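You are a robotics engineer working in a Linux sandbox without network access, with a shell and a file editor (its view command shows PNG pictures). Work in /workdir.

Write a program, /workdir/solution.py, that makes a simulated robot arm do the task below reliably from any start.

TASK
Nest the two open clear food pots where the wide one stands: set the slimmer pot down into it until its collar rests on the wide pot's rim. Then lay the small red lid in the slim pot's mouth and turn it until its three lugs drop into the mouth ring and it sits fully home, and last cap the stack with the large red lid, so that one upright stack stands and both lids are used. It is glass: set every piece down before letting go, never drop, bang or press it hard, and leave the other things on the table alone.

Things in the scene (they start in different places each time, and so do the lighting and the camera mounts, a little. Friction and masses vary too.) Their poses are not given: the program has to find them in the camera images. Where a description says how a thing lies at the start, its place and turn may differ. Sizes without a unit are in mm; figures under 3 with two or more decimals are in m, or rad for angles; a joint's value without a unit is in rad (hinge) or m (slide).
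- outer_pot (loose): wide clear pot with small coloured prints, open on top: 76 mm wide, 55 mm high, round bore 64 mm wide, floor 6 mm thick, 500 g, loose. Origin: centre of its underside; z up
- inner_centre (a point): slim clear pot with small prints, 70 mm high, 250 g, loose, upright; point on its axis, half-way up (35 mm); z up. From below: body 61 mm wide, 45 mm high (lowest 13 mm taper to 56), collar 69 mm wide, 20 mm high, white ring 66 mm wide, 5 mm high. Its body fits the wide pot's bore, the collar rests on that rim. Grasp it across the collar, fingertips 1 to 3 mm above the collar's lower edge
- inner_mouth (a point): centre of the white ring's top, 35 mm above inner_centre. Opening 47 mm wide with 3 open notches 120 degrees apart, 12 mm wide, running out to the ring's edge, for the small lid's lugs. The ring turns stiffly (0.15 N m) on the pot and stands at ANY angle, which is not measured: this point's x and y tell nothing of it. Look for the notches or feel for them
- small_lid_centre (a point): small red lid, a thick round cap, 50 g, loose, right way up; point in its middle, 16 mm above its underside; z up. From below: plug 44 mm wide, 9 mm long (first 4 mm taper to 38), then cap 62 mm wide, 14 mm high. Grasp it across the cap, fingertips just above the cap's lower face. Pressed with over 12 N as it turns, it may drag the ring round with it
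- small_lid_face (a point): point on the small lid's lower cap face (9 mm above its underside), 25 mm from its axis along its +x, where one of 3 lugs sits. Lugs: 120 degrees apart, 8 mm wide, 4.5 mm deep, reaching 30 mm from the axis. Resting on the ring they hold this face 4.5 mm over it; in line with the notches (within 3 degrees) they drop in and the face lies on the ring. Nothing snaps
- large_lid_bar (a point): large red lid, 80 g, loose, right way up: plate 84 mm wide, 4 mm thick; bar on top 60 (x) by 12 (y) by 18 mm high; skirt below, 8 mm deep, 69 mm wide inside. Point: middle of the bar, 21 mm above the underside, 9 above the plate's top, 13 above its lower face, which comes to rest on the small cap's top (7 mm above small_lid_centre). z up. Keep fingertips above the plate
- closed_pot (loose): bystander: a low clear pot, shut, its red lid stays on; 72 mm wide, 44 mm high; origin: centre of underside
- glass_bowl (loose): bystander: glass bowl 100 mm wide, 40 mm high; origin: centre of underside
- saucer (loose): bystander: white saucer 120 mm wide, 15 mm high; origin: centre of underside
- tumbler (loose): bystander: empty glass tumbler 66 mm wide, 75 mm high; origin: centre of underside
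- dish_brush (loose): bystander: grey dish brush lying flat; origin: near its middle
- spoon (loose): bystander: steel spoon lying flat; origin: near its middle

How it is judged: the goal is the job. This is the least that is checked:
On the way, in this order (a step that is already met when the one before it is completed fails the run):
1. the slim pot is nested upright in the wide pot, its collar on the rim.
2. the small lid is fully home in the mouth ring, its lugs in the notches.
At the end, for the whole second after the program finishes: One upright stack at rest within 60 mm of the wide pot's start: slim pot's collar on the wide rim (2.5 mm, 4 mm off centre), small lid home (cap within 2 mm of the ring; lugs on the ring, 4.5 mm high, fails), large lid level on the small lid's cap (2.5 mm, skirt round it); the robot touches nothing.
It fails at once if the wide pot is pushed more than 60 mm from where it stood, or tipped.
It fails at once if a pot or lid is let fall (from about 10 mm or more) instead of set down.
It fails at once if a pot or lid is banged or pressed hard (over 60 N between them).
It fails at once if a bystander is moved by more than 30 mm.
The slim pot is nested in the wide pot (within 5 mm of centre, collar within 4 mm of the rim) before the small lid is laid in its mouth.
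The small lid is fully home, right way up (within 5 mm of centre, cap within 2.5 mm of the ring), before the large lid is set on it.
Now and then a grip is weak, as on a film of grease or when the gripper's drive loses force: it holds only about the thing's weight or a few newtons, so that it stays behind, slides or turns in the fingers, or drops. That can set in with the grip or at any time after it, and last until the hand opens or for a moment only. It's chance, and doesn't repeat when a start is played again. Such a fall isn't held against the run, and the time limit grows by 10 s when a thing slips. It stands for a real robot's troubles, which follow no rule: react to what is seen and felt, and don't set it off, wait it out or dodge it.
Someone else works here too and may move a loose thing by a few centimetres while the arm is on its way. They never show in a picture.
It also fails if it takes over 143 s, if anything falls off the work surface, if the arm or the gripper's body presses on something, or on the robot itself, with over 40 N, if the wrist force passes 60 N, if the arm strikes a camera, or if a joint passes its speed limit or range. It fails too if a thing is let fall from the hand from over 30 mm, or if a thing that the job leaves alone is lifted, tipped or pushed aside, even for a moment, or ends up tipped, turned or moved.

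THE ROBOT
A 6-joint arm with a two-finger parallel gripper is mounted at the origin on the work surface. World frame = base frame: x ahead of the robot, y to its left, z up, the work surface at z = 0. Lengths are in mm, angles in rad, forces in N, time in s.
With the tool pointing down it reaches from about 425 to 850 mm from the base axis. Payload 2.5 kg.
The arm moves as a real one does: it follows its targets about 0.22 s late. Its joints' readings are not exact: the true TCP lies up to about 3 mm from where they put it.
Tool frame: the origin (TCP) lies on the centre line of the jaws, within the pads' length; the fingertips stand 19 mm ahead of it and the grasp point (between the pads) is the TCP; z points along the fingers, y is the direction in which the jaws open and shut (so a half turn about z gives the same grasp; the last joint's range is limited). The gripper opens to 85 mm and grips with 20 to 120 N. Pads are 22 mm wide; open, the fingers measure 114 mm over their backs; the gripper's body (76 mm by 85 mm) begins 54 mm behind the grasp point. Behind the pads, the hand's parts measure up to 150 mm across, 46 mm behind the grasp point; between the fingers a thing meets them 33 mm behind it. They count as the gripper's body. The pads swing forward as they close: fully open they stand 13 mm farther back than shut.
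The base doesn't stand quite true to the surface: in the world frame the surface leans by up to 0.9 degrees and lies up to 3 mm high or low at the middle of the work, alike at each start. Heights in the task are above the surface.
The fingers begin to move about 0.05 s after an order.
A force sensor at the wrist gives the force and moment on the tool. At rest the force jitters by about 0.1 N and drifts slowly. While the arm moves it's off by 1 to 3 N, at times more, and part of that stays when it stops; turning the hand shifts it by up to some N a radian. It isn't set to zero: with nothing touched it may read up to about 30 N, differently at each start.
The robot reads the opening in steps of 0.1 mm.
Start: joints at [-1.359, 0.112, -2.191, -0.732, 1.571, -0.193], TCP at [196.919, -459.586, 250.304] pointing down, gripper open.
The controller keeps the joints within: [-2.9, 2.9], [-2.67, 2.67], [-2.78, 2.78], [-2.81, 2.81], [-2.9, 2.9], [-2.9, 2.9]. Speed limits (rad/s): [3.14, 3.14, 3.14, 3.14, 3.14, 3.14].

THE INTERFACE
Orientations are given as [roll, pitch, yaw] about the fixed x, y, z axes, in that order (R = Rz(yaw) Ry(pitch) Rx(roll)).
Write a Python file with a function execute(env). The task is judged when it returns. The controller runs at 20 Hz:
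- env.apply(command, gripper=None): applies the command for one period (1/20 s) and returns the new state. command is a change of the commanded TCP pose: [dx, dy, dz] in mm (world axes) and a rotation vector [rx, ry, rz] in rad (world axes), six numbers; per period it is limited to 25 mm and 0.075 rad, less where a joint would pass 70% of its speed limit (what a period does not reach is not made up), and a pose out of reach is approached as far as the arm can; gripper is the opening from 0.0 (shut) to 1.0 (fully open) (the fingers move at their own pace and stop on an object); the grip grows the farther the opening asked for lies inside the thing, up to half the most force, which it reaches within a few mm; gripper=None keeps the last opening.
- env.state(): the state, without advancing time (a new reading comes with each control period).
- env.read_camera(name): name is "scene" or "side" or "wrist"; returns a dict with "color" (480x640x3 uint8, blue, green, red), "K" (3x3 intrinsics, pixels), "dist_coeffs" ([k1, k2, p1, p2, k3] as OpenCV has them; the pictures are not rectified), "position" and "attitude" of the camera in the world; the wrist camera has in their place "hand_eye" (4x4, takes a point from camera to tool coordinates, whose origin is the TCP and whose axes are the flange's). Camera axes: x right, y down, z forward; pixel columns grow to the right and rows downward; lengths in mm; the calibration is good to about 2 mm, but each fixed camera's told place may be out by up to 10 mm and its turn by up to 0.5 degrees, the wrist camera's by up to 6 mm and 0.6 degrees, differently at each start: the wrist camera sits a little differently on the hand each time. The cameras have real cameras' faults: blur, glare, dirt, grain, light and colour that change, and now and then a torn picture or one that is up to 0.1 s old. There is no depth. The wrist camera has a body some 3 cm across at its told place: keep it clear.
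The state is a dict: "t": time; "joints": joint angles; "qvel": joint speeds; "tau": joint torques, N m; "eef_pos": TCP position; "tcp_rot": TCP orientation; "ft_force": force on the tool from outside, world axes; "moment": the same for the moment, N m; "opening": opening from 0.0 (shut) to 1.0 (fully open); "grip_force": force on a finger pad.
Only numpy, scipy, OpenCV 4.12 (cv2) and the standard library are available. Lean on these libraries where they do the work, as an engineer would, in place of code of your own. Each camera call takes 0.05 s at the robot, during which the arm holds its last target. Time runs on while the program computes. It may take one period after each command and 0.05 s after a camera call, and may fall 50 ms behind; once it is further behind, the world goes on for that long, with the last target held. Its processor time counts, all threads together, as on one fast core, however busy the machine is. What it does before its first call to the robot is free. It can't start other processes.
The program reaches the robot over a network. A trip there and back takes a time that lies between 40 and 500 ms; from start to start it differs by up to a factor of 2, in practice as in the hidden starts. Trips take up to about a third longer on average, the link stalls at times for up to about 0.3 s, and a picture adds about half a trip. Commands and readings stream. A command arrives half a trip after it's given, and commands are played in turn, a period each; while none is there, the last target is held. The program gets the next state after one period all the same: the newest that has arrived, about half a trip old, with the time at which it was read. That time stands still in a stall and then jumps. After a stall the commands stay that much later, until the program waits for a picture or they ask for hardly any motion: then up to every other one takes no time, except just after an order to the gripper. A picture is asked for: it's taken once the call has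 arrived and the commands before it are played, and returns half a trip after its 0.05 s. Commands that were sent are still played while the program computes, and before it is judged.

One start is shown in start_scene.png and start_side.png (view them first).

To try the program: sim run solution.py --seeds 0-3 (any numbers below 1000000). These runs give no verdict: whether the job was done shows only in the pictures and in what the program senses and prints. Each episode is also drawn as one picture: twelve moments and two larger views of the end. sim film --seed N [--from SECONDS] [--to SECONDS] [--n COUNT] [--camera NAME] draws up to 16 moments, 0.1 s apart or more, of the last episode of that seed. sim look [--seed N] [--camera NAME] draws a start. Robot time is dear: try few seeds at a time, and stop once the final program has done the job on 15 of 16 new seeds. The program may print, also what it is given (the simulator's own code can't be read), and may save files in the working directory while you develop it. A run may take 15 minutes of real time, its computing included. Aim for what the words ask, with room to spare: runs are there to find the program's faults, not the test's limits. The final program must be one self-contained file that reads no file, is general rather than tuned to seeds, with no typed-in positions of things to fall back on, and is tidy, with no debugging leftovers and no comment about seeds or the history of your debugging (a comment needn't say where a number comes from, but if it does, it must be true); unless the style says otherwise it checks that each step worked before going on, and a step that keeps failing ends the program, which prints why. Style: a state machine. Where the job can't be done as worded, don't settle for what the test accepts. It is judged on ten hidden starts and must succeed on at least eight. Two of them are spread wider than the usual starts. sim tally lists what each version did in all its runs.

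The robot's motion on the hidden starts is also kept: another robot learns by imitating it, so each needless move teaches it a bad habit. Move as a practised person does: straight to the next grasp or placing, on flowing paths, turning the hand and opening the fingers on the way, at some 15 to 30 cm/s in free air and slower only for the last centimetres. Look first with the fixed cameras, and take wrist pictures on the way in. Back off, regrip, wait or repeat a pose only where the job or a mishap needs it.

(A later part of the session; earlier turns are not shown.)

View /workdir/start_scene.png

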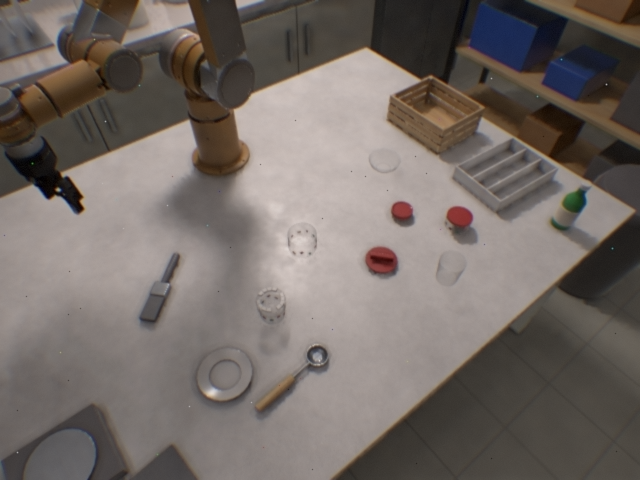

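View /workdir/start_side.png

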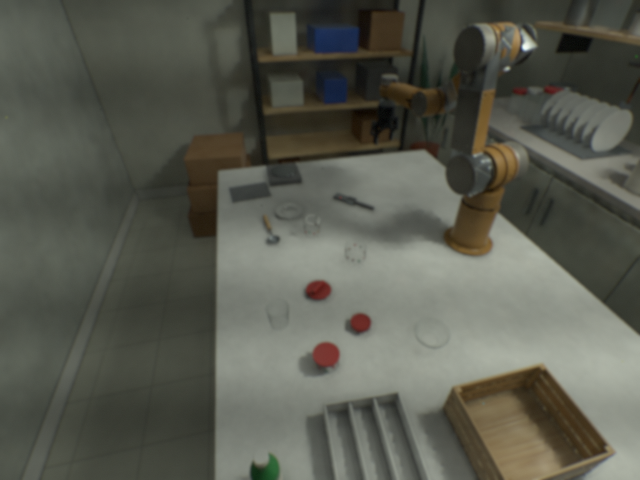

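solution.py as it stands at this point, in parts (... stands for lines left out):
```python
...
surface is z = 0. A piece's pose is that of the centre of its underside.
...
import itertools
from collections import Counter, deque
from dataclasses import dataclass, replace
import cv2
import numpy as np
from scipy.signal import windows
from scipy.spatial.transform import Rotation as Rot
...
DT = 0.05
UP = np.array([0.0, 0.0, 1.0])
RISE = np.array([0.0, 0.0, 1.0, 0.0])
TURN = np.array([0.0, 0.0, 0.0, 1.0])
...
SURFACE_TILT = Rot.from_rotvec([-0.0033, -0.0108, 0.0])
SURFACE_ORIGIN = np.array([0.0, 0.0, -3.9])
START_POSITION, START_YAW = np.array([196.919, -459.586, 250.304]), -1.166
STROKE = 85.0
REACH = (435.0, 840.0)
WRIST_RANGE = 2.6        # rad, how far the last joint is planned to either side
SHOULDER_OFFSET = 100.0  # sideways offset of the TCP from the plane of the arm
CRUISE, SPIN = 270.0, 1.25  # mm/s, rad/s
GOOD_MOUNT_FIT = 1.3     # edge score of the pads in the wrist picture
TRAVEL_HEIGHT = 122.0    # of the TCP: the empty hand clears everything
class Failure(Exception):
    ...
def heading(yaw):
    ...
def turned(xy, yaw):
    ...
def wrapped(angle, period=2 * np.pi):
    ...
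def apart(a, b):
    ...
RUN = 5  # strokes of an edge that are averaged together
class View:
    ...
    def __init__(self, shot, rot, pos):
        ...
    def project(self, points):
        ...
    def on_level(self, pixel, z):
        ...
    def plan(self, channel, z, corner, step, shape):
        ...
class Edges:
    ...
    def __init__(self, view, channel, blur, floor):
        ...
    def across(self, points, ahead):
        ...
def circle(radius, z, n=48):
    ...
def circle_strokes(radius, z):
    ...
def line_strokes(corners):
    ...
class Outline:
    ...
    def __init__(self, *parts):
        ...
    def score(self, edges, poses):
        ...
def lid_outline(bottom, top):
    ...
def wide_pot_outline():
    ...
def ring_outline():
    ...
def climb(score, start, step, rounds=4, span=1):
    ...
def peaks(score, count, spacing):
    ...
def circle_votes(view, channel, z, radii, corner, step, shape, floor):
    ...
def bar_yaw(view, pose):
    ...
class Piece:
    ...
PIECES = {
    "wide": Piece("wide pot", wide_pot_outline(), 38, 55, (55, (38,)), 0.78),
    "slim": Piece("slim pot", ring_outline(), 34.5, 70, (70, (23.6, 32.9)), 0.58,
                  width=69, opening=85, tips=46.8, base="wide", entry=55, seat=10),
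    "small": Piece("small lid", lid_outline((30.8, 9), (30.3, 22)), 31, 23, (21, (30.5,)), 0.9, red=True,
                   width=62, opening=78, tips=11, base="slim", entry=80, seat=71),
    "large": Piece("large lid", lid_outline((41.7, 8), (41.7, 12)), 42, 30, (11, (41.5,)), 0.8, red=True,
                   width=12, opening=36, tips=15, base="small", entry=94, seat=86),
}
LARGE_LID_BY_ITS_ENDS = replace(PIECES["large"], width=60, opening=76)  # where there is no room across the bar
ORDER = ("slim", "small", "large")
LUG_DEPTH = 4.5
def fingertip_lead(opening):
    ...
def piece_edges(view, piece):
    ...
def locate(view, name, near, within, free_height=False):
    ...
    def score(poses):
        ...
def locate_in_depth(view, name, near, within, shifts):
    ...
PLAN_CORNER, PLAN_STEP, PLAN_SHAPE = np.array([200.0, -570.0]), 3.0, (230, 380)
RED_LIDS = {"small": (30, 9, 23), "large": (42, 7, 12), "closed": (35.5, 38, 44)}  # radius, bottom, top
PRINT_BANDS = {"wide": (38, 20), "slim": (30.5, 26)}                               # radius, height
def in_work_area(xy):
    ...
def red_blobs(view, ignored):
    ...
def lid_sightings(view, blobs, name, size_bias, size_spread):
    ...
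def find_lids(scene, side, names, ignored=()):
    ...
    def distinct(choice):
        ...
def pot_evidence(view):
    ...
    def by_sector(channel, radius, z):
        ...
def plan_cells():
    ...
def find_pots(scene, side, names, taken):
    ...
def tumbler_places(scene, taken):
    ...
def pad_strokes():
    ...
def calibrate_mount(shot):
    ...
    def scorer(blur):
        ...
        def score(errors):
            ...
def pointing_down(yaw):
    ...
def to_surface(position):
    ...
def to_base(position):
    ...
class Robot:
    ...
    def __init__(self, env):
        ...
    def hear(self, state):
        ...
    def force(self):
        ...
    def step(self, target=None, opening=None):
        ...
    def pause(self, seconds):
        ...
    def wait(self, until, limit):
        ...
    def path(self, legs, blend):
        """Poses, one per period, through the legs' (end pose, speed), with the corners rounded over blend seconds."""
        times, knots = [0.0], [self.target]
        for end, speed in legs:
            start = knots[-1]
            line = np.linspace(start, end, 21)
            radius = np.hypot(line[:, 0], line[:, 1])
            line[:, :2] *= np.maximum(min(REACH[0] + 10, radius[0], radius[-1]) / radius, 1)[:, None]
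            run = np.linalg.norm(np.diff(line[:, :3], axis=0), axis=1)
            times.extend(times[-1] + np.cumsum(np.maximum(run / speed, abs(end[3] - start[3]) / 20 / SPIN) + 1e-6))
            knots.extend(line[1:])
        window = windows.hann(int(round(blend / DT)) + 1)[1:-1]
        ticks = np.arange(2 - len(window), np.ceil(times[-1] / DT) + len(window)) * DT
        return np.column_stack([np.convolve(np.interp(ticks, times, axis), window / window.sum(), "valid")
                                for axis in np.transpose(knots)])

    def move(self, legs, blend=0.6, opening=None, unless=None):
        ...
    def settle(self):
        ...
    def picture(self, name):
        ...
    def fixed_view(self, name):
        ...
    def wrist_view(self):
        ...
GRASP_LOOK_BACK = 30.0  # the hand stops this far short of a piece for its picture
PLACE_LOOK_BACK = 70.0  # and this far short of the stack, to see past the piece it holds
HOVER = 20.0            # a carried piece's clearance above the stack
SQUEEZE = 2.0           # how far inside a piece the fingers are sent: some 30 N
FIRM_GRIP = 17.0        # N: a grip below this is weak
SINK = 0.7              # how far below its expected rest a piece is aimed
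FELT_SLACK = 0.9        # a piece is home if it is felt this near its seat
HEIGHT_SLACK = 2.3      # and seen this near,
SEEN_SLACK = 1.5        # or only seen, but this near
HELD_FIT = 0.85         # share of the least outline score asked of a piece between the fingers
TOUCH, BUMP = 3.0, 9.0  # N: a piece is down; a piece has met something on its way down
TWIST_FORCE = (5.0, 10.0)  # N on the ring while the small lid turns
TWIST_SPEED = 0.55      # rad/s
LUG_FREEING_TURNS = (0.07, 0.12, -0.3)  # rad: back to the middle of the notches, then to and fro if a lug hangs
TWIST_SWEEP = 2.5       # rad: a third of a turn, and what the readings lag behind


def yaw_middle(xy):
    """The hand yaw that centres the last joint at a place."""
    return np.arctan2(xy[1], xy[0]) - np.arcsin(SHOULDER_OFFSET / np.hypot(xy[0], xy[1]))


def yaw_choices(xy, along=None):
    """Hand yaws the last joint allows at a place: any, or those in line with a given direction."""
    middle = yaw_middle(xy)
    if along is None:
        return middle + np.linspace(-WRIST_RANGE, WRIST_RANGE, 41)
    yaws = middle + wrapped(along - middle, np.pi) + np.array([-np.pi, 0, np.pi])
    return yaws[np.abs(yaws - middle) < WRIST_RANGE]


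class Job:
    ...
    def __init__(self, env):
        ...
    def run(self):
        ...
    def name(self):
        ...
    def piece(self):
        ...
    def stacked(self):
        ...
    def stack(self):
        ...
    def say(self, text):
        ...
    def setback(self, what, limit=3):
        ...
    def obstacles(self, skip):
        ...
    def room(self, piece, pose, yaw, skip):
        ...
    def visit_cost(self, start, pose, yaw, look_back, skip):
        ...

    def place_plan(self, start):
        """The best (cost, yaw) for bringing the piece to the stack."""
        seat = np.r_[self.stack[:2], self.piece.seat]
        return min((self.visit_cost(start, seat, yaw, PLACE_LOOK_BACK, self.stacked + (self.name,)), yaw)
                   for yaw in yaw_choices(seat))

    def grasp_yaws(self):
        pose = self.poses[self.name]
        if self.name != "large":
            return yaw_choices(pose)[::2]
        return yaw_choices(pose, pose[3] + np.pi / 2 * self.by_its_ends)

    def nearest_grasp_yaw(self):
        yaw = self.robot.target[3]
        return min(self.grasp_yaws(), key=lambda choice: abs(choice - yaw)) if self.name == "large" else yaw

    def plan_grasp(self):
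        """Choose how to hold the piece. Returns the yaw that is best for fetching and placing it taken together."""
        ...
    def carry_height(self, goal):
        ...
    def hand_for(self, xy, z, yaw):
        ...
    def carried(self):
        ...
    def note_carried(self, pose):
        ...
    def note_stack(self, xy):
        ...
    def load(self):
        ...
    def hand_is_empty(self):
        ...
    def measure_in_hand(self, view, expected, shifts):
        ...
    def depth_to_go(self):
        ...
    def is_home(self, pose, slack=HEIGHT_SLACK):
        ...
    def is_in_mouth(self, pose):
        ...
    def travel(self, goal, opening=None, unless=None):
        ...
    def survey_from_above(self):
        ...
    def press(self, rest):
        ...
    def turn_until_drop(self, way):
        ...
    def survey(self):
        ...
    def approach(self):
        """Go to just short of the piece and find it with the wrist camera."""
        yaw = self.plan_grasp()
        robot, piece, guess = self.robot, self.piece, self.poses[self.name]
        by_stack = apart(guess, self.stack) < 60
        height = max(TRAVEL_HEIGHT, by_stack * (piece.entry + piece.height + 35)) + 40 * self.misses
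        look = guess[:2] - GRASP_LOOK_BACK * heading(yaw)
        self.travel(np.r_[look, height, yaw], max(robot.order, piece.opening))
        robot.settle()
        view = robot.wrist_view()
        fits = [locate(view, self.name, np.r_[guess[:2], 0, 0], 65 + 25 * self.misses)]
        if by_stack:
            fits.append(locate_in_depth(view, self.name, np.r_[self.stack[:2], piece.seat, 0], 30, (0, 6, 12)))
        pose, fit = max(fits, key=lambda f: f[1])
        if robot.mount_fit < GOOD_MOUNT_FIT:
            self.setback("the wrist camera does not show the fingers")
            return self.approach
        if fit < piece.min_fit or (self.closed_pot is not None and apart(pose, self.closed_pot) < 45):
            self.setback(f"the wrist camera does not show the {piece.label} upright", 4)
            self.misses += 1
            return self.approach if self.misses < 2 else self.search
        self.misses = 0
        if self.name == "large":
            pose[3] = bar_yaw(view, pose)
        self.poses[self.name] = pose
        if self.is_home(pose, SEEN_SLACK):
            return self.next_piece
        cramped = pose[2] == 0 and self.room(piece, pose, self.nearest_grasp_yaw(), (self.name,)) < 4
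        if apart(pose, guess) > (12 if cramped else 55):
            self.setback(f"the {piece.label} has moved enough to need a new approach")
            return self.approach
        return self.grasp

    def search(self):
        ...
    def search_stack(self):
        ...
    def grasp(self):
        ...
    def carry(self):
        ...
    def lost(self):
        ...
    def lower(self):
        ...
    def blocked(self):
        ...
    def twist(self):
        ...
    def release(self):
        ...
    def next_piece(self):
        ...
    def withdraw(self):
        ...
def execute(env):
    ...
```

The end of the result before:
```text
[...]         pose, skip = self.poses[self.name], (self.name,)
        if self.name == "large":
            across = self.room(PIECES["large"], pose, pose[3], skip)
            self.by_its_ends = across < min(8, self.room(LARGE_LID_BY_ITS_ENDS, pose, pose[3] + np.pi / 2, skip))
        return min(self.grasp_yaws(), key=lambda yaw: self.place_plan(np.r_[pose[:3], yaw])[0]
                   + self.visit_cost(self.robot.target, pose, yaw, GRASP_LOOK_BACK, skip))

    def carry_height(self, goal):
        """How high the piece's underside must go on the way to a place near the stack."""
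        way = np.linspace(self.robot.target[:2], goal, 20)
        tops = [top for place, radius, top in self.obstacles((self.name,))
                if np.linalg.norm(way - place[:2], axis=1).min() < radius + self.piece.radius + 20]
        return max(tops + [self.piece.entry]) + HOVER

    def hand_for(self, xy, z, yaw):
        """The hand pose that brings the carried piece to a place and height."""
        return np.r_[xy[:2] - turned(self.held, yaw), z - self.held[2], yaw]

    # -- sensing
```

```bash
cd /workdir; python3 - <<'E'
s=open('/workdir/solution.py').read()
def rep(a,b):
    global s
    assert s.count(a)==1,(s.count(a),a); s=s.replace(a,b)
rep('''does not show the fingers")
''','''does not show the fingers")
            self.misses = 1
''')
rep("def yaw_choices(xy, along=None):","def yaw_choices(xy, along=None, span=WRIST_RANGE):")
rep("np.linspace(-WRIST_RANGE, WRIST_RANGE, 41)","np.linspace(-span, span, 41)")
rep("np.abs(yaws - middle) < WRIST_RANGE","np.abs(yaws - middle) < span")
rep("    def grasp_yaws(self):","    def grasp_yaws(self, span=WRIST_RANGE):")
rep("np.pi / 2 * self.by_its_ends)\n\n    def nearest","np.pi / 2 * self.by_its_ends, span)\n\n    def nearest")
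rep('''        yaw = self.robot.target[3]
        return min(self.grasp_yaws(), key=lambda choice: abs(choice - yaw)) if self.name == "large" else yaw
''','''        yaw = self.robot.target[3]
        if self.name != "large":
            return yaw
        return min(self.grasp_yaws(WRIST_RANGE + 0.2), key=lambda choice: abs(choice - yaw))
''')
rep('''corners rounded over blend seconds."""''','''corners rounded over blend seconds.

        A leg bows outward where a straight one would pass too near the base.
        """''')
open('/workdir/solution.py','w').write(s)
E
sim run solution.py --seeds 100-107
```

```text
seed 100: ran (38.9 s, 0.57 s of it while the program computed)
  peaks (forces smoothed over 0.04 s; joint_speed as a share of its limit): {'wrist_N': 8.98, 'joint_speed': 0.46}
  printed:
     12.3 s  the slim pot is down: felt -0.0 mm, seen -0.2 mm from its seat, 0.4 mm from where the stack was seen
     26.0 s  the small lid is down: felt +0.2 mm, seen +0.6 mm from its seat, 1.0 mm from where the stack was seen
     36.5 s  the large lid is down: felt +0.1 mm, seen -0.4 mm from its seat, 0.9 mm from where the stack was seen
     37.2 s  the stack is complete
seed 101: ran (44.6 s, 0.5 s of it while the program computed)
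  peaks (forces smoothed over 0.04 s; joint_speed as a share of its limit): {'wrist_N': 9.75, 'joint_speed': 0.32}
  printed:
      7.7 s  the slim pot slipped out of the fingers
     17.3 s  the slim pot is down: felt +0.0 mm, seen -0.2 mm from its seat, 0.3 mm from where the stack was seen
     32.3 s  the small lid is down: felt -0.2 mm, seen +0.6 mm from its seat, 2.5 mm from where the stack was seen
     42.2 s  the large lid is down: felt +0.1 mm, seen +0.2 mm from its seat, 1.0 mm from where the stack was seen
     43.0 s  the stack is complete
seed 102: ran (43.95 s, 0.48 s of it while the program computed)
  peaks (forces smoothed over 0.04 s; joint_speed as a share of its limit): {'wrist_N': 9.82, 'joint_speed': 0.53}; upsets: ['inner_pot was moved 26 mm at 2.4 s']
  printed:
      6.7 s  the slim pot slipped out of the fingers
     17.0 s  the slim pot is down: felt -0.1 mm, seen +0.2 mm from its seat, 0.3 mm from where the stack was seen
     30.9 s  the small lid is down: felt +0.1 mm, seen -0.4 mm from its seat, 0.6 mm from where the stack was seen
     41.6 s  the large lid is down: felt +0.1 mm, seen -0.2 mm from its seat, 0.7 mm from where the stack was seen
     42.3 s  the stack is complete
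seed 103: ran (42.75 s, 0.5 s of it while the program computed)
  peaks (forces smoothed over 0.04 s; joint_speed as a share of its limit): {'wrist_N': 8.38, 'joint_speed': 0.47}; upsets: ['inner_pot was moved 18 mm at 3.7 s']
  printed:
     13.7 s  the slim pot is down: felt +0.1 mm, seen +0.4 mm from its seat, 0.6 mm from where the stack was seen
     29.2 s  the small lid is down: felt +0.0 mm, seen +0.4 mm from its seat, 2.4 mm from where the stack was seen
     40.3 s  the large lid is down: felt -0.3 mm, seen -0.6 mm from its seat, 0.7 mm from where the stack was seen
     41.0 s  the stack is complete
seed 104: ran (44.5 s, 0.51 s of it while the program computed)
  peaks (forces smoothed over 0.04 s; joint_speed as a share of its limit): {'wrist_N': 8.51, 'joint_speed': 0.29}
  printed:
     14.6 s  the slim pot is down: felt +0.0 mm, seen -0.2 mm from its seat, 0.3 mm from where the stack was seen
     29.7 s  the small lid is down: felt +0.2 mm, seen -0.2 mm from its seat, 1.3 mm from where the stack was seen
     41.9 s  the large lid is down: felt +0.1 mm, seen -0.6 mm from its seat, 0.2 mm from where the stack was seen
     42.6 s  the stack is complete
seed 105: ran (43.33 s, 0.5 s of it while the program computed)
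  peaks (forces smoothed over 0.04 s; joint_speed as a share of its limit): {'wrist_N': 7.54, 'joint_speed': 0.34}; upsets: ['inner_pot was moved 29 mm at 4.1 s']
  printed:
     14.1 s  the slim pot is down: felt -0.0 mm, seen +0.2 mm from its seat, 0.8 mm from where the stack was seen
     30.2 s  the small lid is down: felt +0.3 mm, seen +0.6 mm from its seat, 1.4 mm from where the stack was seen
     40.9 s  the large lid is down: felt -0.1 mm, seen -0.4 mm from its seat, 0.5 mm from where the stack was seen
     41.6 s  the stack is complete
seed 106: ran (43.02 s, 0.47 s of it while the program computed)
  peaks (forces smoothed over 0.04 s; joint_speed as a share of its limit): {'wrist_N': 7.81, 'joint_speed': 0.25}
  printed:
     12.9 s  the slim pot is down: felt -0.1 mm, seen -0.2 mm from its seat, 0.4 mm from where the stack was seen
     27.4 s  the small lid is down: felt +0.1 mm, seen -0.2 mm from its seat, 0.5 mm from where the stack was seen
     40.4 s  the large lid is down: felt +0.1 mm, seen -0.2 mm from its seat, 0.4 mm from where the stack was seen
     41.2 s  the stack is complete
seed 107: ran (44.08 s, 0.49 s of it while the program computed)
  peaks (forces smoothed over 0.04 s; joint_speed as a share of its limit): {'wrist_N': 10.07, 'joint_speed': 0.39}
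  printed:
     14.5 s  the slim pot is down: felt +0.1 mm, seen +0.6 mm from its seat, 0.2 mm from where the stack was seen
     30.3 s  the small lid is down: felt -0.0 mm, seen -0.2 mm from its seat, 1.4 mm from where the stack was seen
     41.6 s  the large lid is down: felt +0.0 mm, seen -0.2 mm from its seat, 0.8 mm from where the stack was seen
     42.3 s  the stack is complete
seed 100 drawn, picture: /workdir/pics/film_47_100.png
seed 101 drawn, picture: /workdir/pics/film_47_101.png
seed 102 drawn, picture: /workdir/pics/film_47_102.png
seed 103 drawn, picture: /workdir/pics/film_47_103.png
seed 104 drawn, picture: /workdir/pics/film_47_104.png
seed 105 drawn, picture: /workdir/pics/film_47_105.png
seed 106 drawn, picture: /workdir/pics/film_47_106.png
seed 107 drawn, picture: /workdir/pics/film_47_107.png
8 run
```

```bash
cd /workdir; sim run solution.py --seeds 108-115 | grep -v drawn; python3 - <<'E'
import cv2,glob,numpy as np
ims=[]
for s in range(100,116):
    a=cv2.imread(sorted(glob.glob('/workdir/pics/film_*_%d.png'%s))[-1]); w=a[760:1040,140:440]; sd=cv2.resize(a[840:1040,800:1014],(300,280),interpolation=cv2.INTER_CUBIC)
    ims.append(cv2.putText(np.hstack([w,sd]),str(s),(5,20),0,.7,(0,255,255),2))
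ims+=[ims[0]*0]*2
cv2.imwrite('/workdir/pics/t0.png',np.vstack([np.hstack(ims[i:i+3]) for i in range(0,18,3)]))
E
sim film --seed 101 --from 5.8 --to 9 --n 12 --camera wrist
```

View /workdir/pics/t0.png

```text
seed 108: ran (43.96 s, 0.45 s of it while the program computed)
  peaks (forces smoothed over 0.04 s; joint_speed as a share of its limit): {'wrist_N': 10.04, 'joint_speed': 0.41}; upsets: ['inner_pot was moved 27 mm at 3.7 s']
  printed:
     13.8 s  the slim pot is down: felt +0.1 mm, seen +0.2 mm from its seat, 0.5 mm from where the stack was seen
     30.6 s  the small lid is down: felt -0.0 mm, seen +0.2 mm from its seat, 1.6 mm from where the stack was seen
     41.5 s  the large lid is down: felt +0.1 mm, seen +0.4 mm from its seat, 0.6 mm from where the stack was seen
     42.2 s  the stack is complete
seed 109: ran (49.08 s, 0.53 s of it while the program computed)
  peaks (forces smoothed over 0.04 s; joint_speed as a share of its limit): {'wrist_N': 9.94, 'joint_speed': 0.4}
  printed:
     14.1 s  the slim pot is down: felt +0.1 mm, seen -0.6 mm from its seat, 0.6 mm from where the stack was seen
     28.2 s  the small lid is down: felt -1.6 mm, seen +4.2 mm from its seat, 0.7 mm from where the stack was seen
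     28.2 s  the small lid is not home
     36.0 s  the small lid is down: felt -0.3 mm, seen -0.6 mm from its seat, 1.2 mm from where the stack was seen
     46.7 s  the large lid is down: felt +0.0 mm, seen -0.6 mm from its seat, 0.3 mm from where the stack was seen
     47.5 s  the stack is complete
seed 110: ran (43.46 s, 0.44 s of it while the program computed)
  peaks (forces smoothed over 0.04 s; joint_speed as a share of its limit): {'wrist_N': 8.82, 'joint_speed': 0.47}
  printed:
     14.0 s  the slim pot is down: felt +0.0 mm, seen +0.2 mm from its seat, 0.5 mm from where the stack was seen
     28.7 s  the small lid is down: felt +0.0 mm, seen +0.6 mm from its seat, 1.0 mm from where the stack was seen
     40.9 s  the large lid is down: felt +0.1 mm, seen -0.2 mm from its seat, 0.5 mm from where the stack was seen
     41.7 s  the stack is complete
seed 111: ran (39.32 s, 0.45 s of it while the program computed)
  peaks (forces smoothed over 0.04 s; joint_speed as a share of its limit): {'wrist_N': 8.68, 'joint_speed': 0.44}
  printed:
     12.8 s  the slim pot is down: felt +0.0 mm, seen -0.8 mm from its seat, 0.8 mm from where the stack was seen
     26.1 s  the small lid is down: felt -0.1 mm, seen +0.0 mm from its seat, 0.2 mm from where the stack was seen
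     37.0 s  the large lid is down: felt -0.0 mm, seen -0.4 mm from its seat, 0.5 mm from where the stack was seen
     37.7 s  the stack is complete
seed 112: ran (43.63 s, 0.53 s of it while the program computed)
  peaks (forces smoothed over 0.04 s; joint_speed as a share of its limit): {'wrist_N': 7.66, 'joint_speed': 0.43}
  printed:
     13.4 s  the slim pot is down: felt -0.0 mm, seen +0.2 mm from its seat, 1.0 mm from where the stack was seen
     29.1 s  the small lid is down: felt -0.0 mm, seen -0.4 mm from its seat, 0.7 mm from where the stack was seen
     41.2 s  the large lid is down: felt +0.0 mm, seen -0.4 mm from its seat, 0.6 mm from where the stack was seen
     41.9 s  the stack is complete
seed 113: ran (45.15 s, 0.42 s of it while the program computed)
  peaks (forces smoothed over 0.04 s; joint_speed as a share of its limit): {'wrist_N': 12.0, 'joint_speed': 0.5}
  printed:
     13.4 s  the slim pot is down: felt +0.1 mm, seen +0.6 mm from its seat, 0.4 mm from where the stack was seen
     31.0 s  the small lid is down: felt +0.0 mm, seen +0.0 mm from its seat, 1.9 mm from where the stack was seen
     42.6 s  the large lid is down: felt +0.0 mm, seen -0.2 mm from its seat, 0.7 mm from where the stack was seen
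     43.4 s  the stack is complete
seed 114: ran (46.81 s, 0.53 s of it while the program computed)
  peaks (forces smoothed over 0.04 s; joint_speed as a share of its limit): {'wrist_N': 8.93, 'joint_speed': 0.55}
  printed:
     12.5 s  the slim pot is down: felt -1.1 mm, seen +0.4 mm from its seat, 1.2 mm from where the stack was seen
     28.7 s  the small lid is down: felt +0.1 mm, seen +0.2 mm from its seat, 2.1 mm from where the stack was seen
     35.0 s  the large lid slipped out of the fingers
     41.5 s  the large lid has slid about 7 mm in the fingers
     44.5 s  the large lid is down: felt +0.1 mm, seen +0.2 mm from its seat, 0.4 mm from where the stack was seen
     45.2 s  the stack is complete
seed 115: ran (46.58 s, 0.45 s of it while the program computed)
  peaks (forces smoothed over 0.04 s; joint_speed as a share of its limit): {'wrist_N': 7.67, 'joint_speed': 0.52}
  printed:
     13.8 s  the slim pot is down: felt -0.0 mm, seen +0.0 mm from its seat, 0.7 mm from where the stack was seen
     19.7 s  the small lid slipped out of the fingers
     32.3 s  the small lid is down: felt +0.1 mm, seen +0.4 mm from its seat, 0.7 mm from where the stack was seen
     44.1 s  the large lid is down: felt +0.1 mm, seen -0.4 mm from its seat, 0.6 mm from where the stack was seen
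     44.9 s  the stack is complete
8 run
picture: /workdir/pics/part_0_101.png
```

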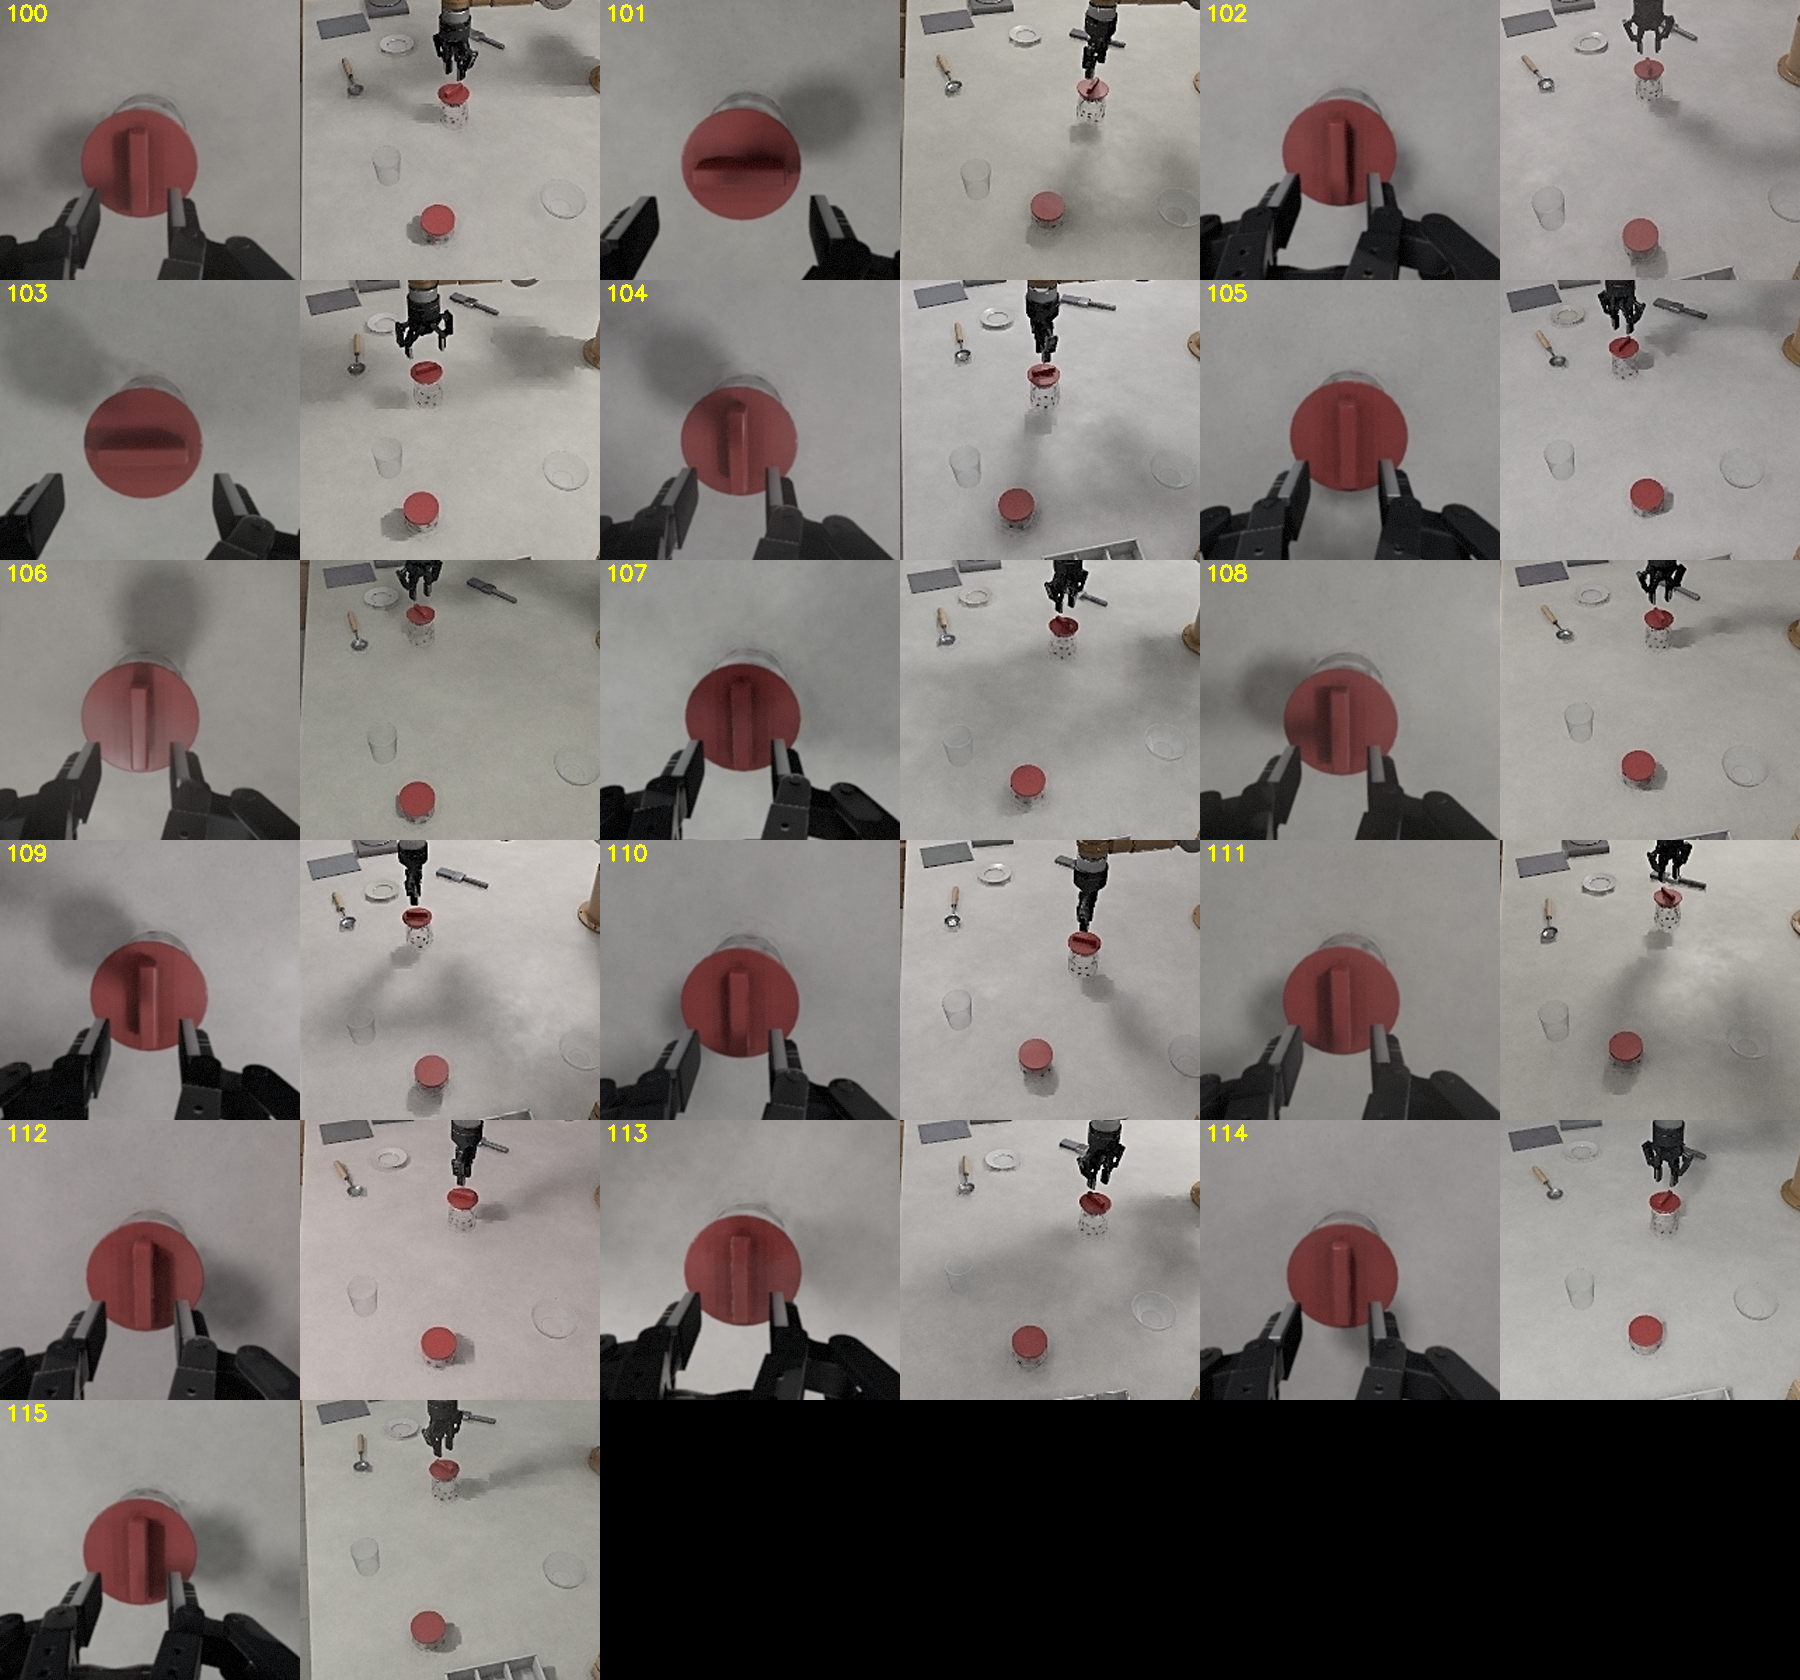

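```bash
cd /workdir; sim film --seed 102 --from 5.4 --to 7.6 --n 12 --camera wrist; sim film --seed 115 --from 18.2 --to 20.4 --n 12 --camera wrist; sim film --seed 114 --from 33.5 --to 35.7 --n 12 --camera wrist; python3 - <<'E'
import cv2,glob,numpy as np
im=[cv2.imread(sorted(glob.glob('/workdir/pics/part_*_%d.png'%s))[-1]) for s in (101,102,115,114)]
im=[cv2.resize(a,(1000,int(a.shape[0]*1000/a.shape[1]))) for a in im]
cv2.imwrite('/workdir/pics/t0.png',np.vstack([np.hstack(im[:2]),np.hstack(im[2:])]))
E
sim tally solution.py; grep -n -i -E "debug|seed|pickle|open\(" solution.py
```

View /workdir/pics/t0.png

```text
picture: /workdir/pics/part_1_102.png
picture: /workdir/pics/part_2_115.png
picture: /workdir/pics/part_3_114.png
versions 1-1: 2 runs
version 2, ex1.py: 1 runs, on seeds 1; peak wrist force 31 N, highest fall 0 mm, largest shift of a thing to be left alone 0 mm
version 3, grab.py: 16 runs, on seeds 0-15; peak wrist force 0 N, highest fall 0 mm, largest shift of a thing to be left alone 0 mm
version 4, ex2.py: 1 runs, on seeds 1; peak wrist force 1 N, highest fall 0 mm, largest shift of a thing to be left alone 0 mm
version 5, dev.py: 1 runs, on seeds 1; peak wrist force 7 N, highest fall 0 mm, largest shift of a thing to be left alone 0 mm
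version 6, dev.py: 2 runs, on seeds 1-2; peak wrist force 15 N, highest fall 0 mm, largest shift of a thing to be left alone 6 mm
version 7, dev.py: 4 runs, on seeds 3-6; peak wrist force 23 N, highest fall 0 mm, largest shift of a thing to be left alone 1 mm
version 8, dev.py: 8 runs, on seeds 7-14; peak wrist force 20 N, highest fall 0 mm, largest shift of a thing to be left alone 2 mm
version 9, devA.py: 1 runs, on seeds 0; peak wrist force 15 N, highest fall 0 mm, largest shift of a thing to be left alone 0 mm
version 10, devB.py: 1 runs, on seeds 15; peak wrist force 10 N, highest fall 82 mm, largest shift of a thing to be left alone 0 mm
version 11, devC.py: 1 runs, on seeds 2; peak wrist force 8 N, highest fall 42 mm, largest shift of a thing to be left alone 0 mm
version 12, devD.py: 1 runs, on seeds 8; peak wrist force 42 N, highest fall 22 mm, largest shift of a thing to be left alone 3 mm
version 13, solution.py as it stands: 16 runs, on seeds 100-115; peak wrist force 12 N, highest fall 0 mm, largest shift of a thing to be left alone 2 mm
```

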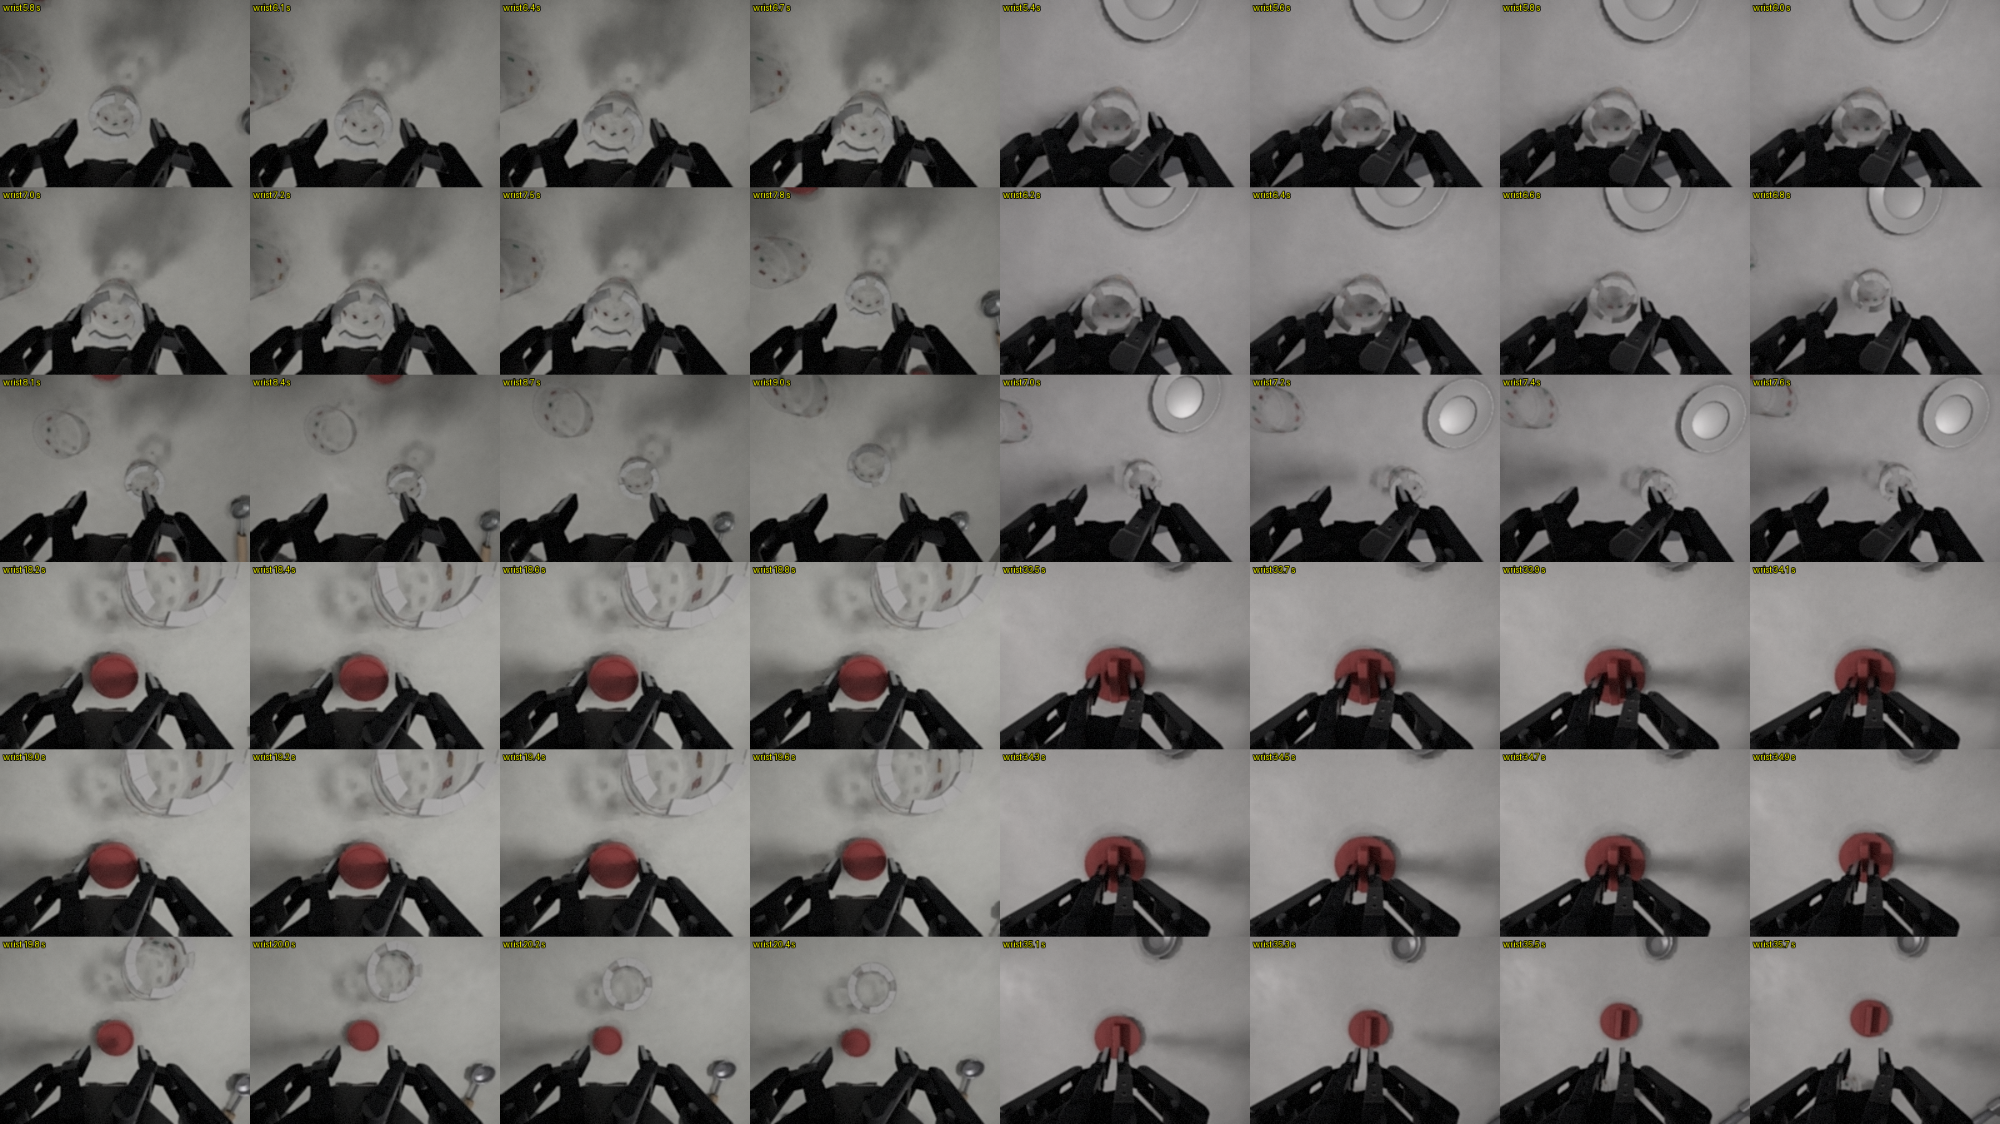

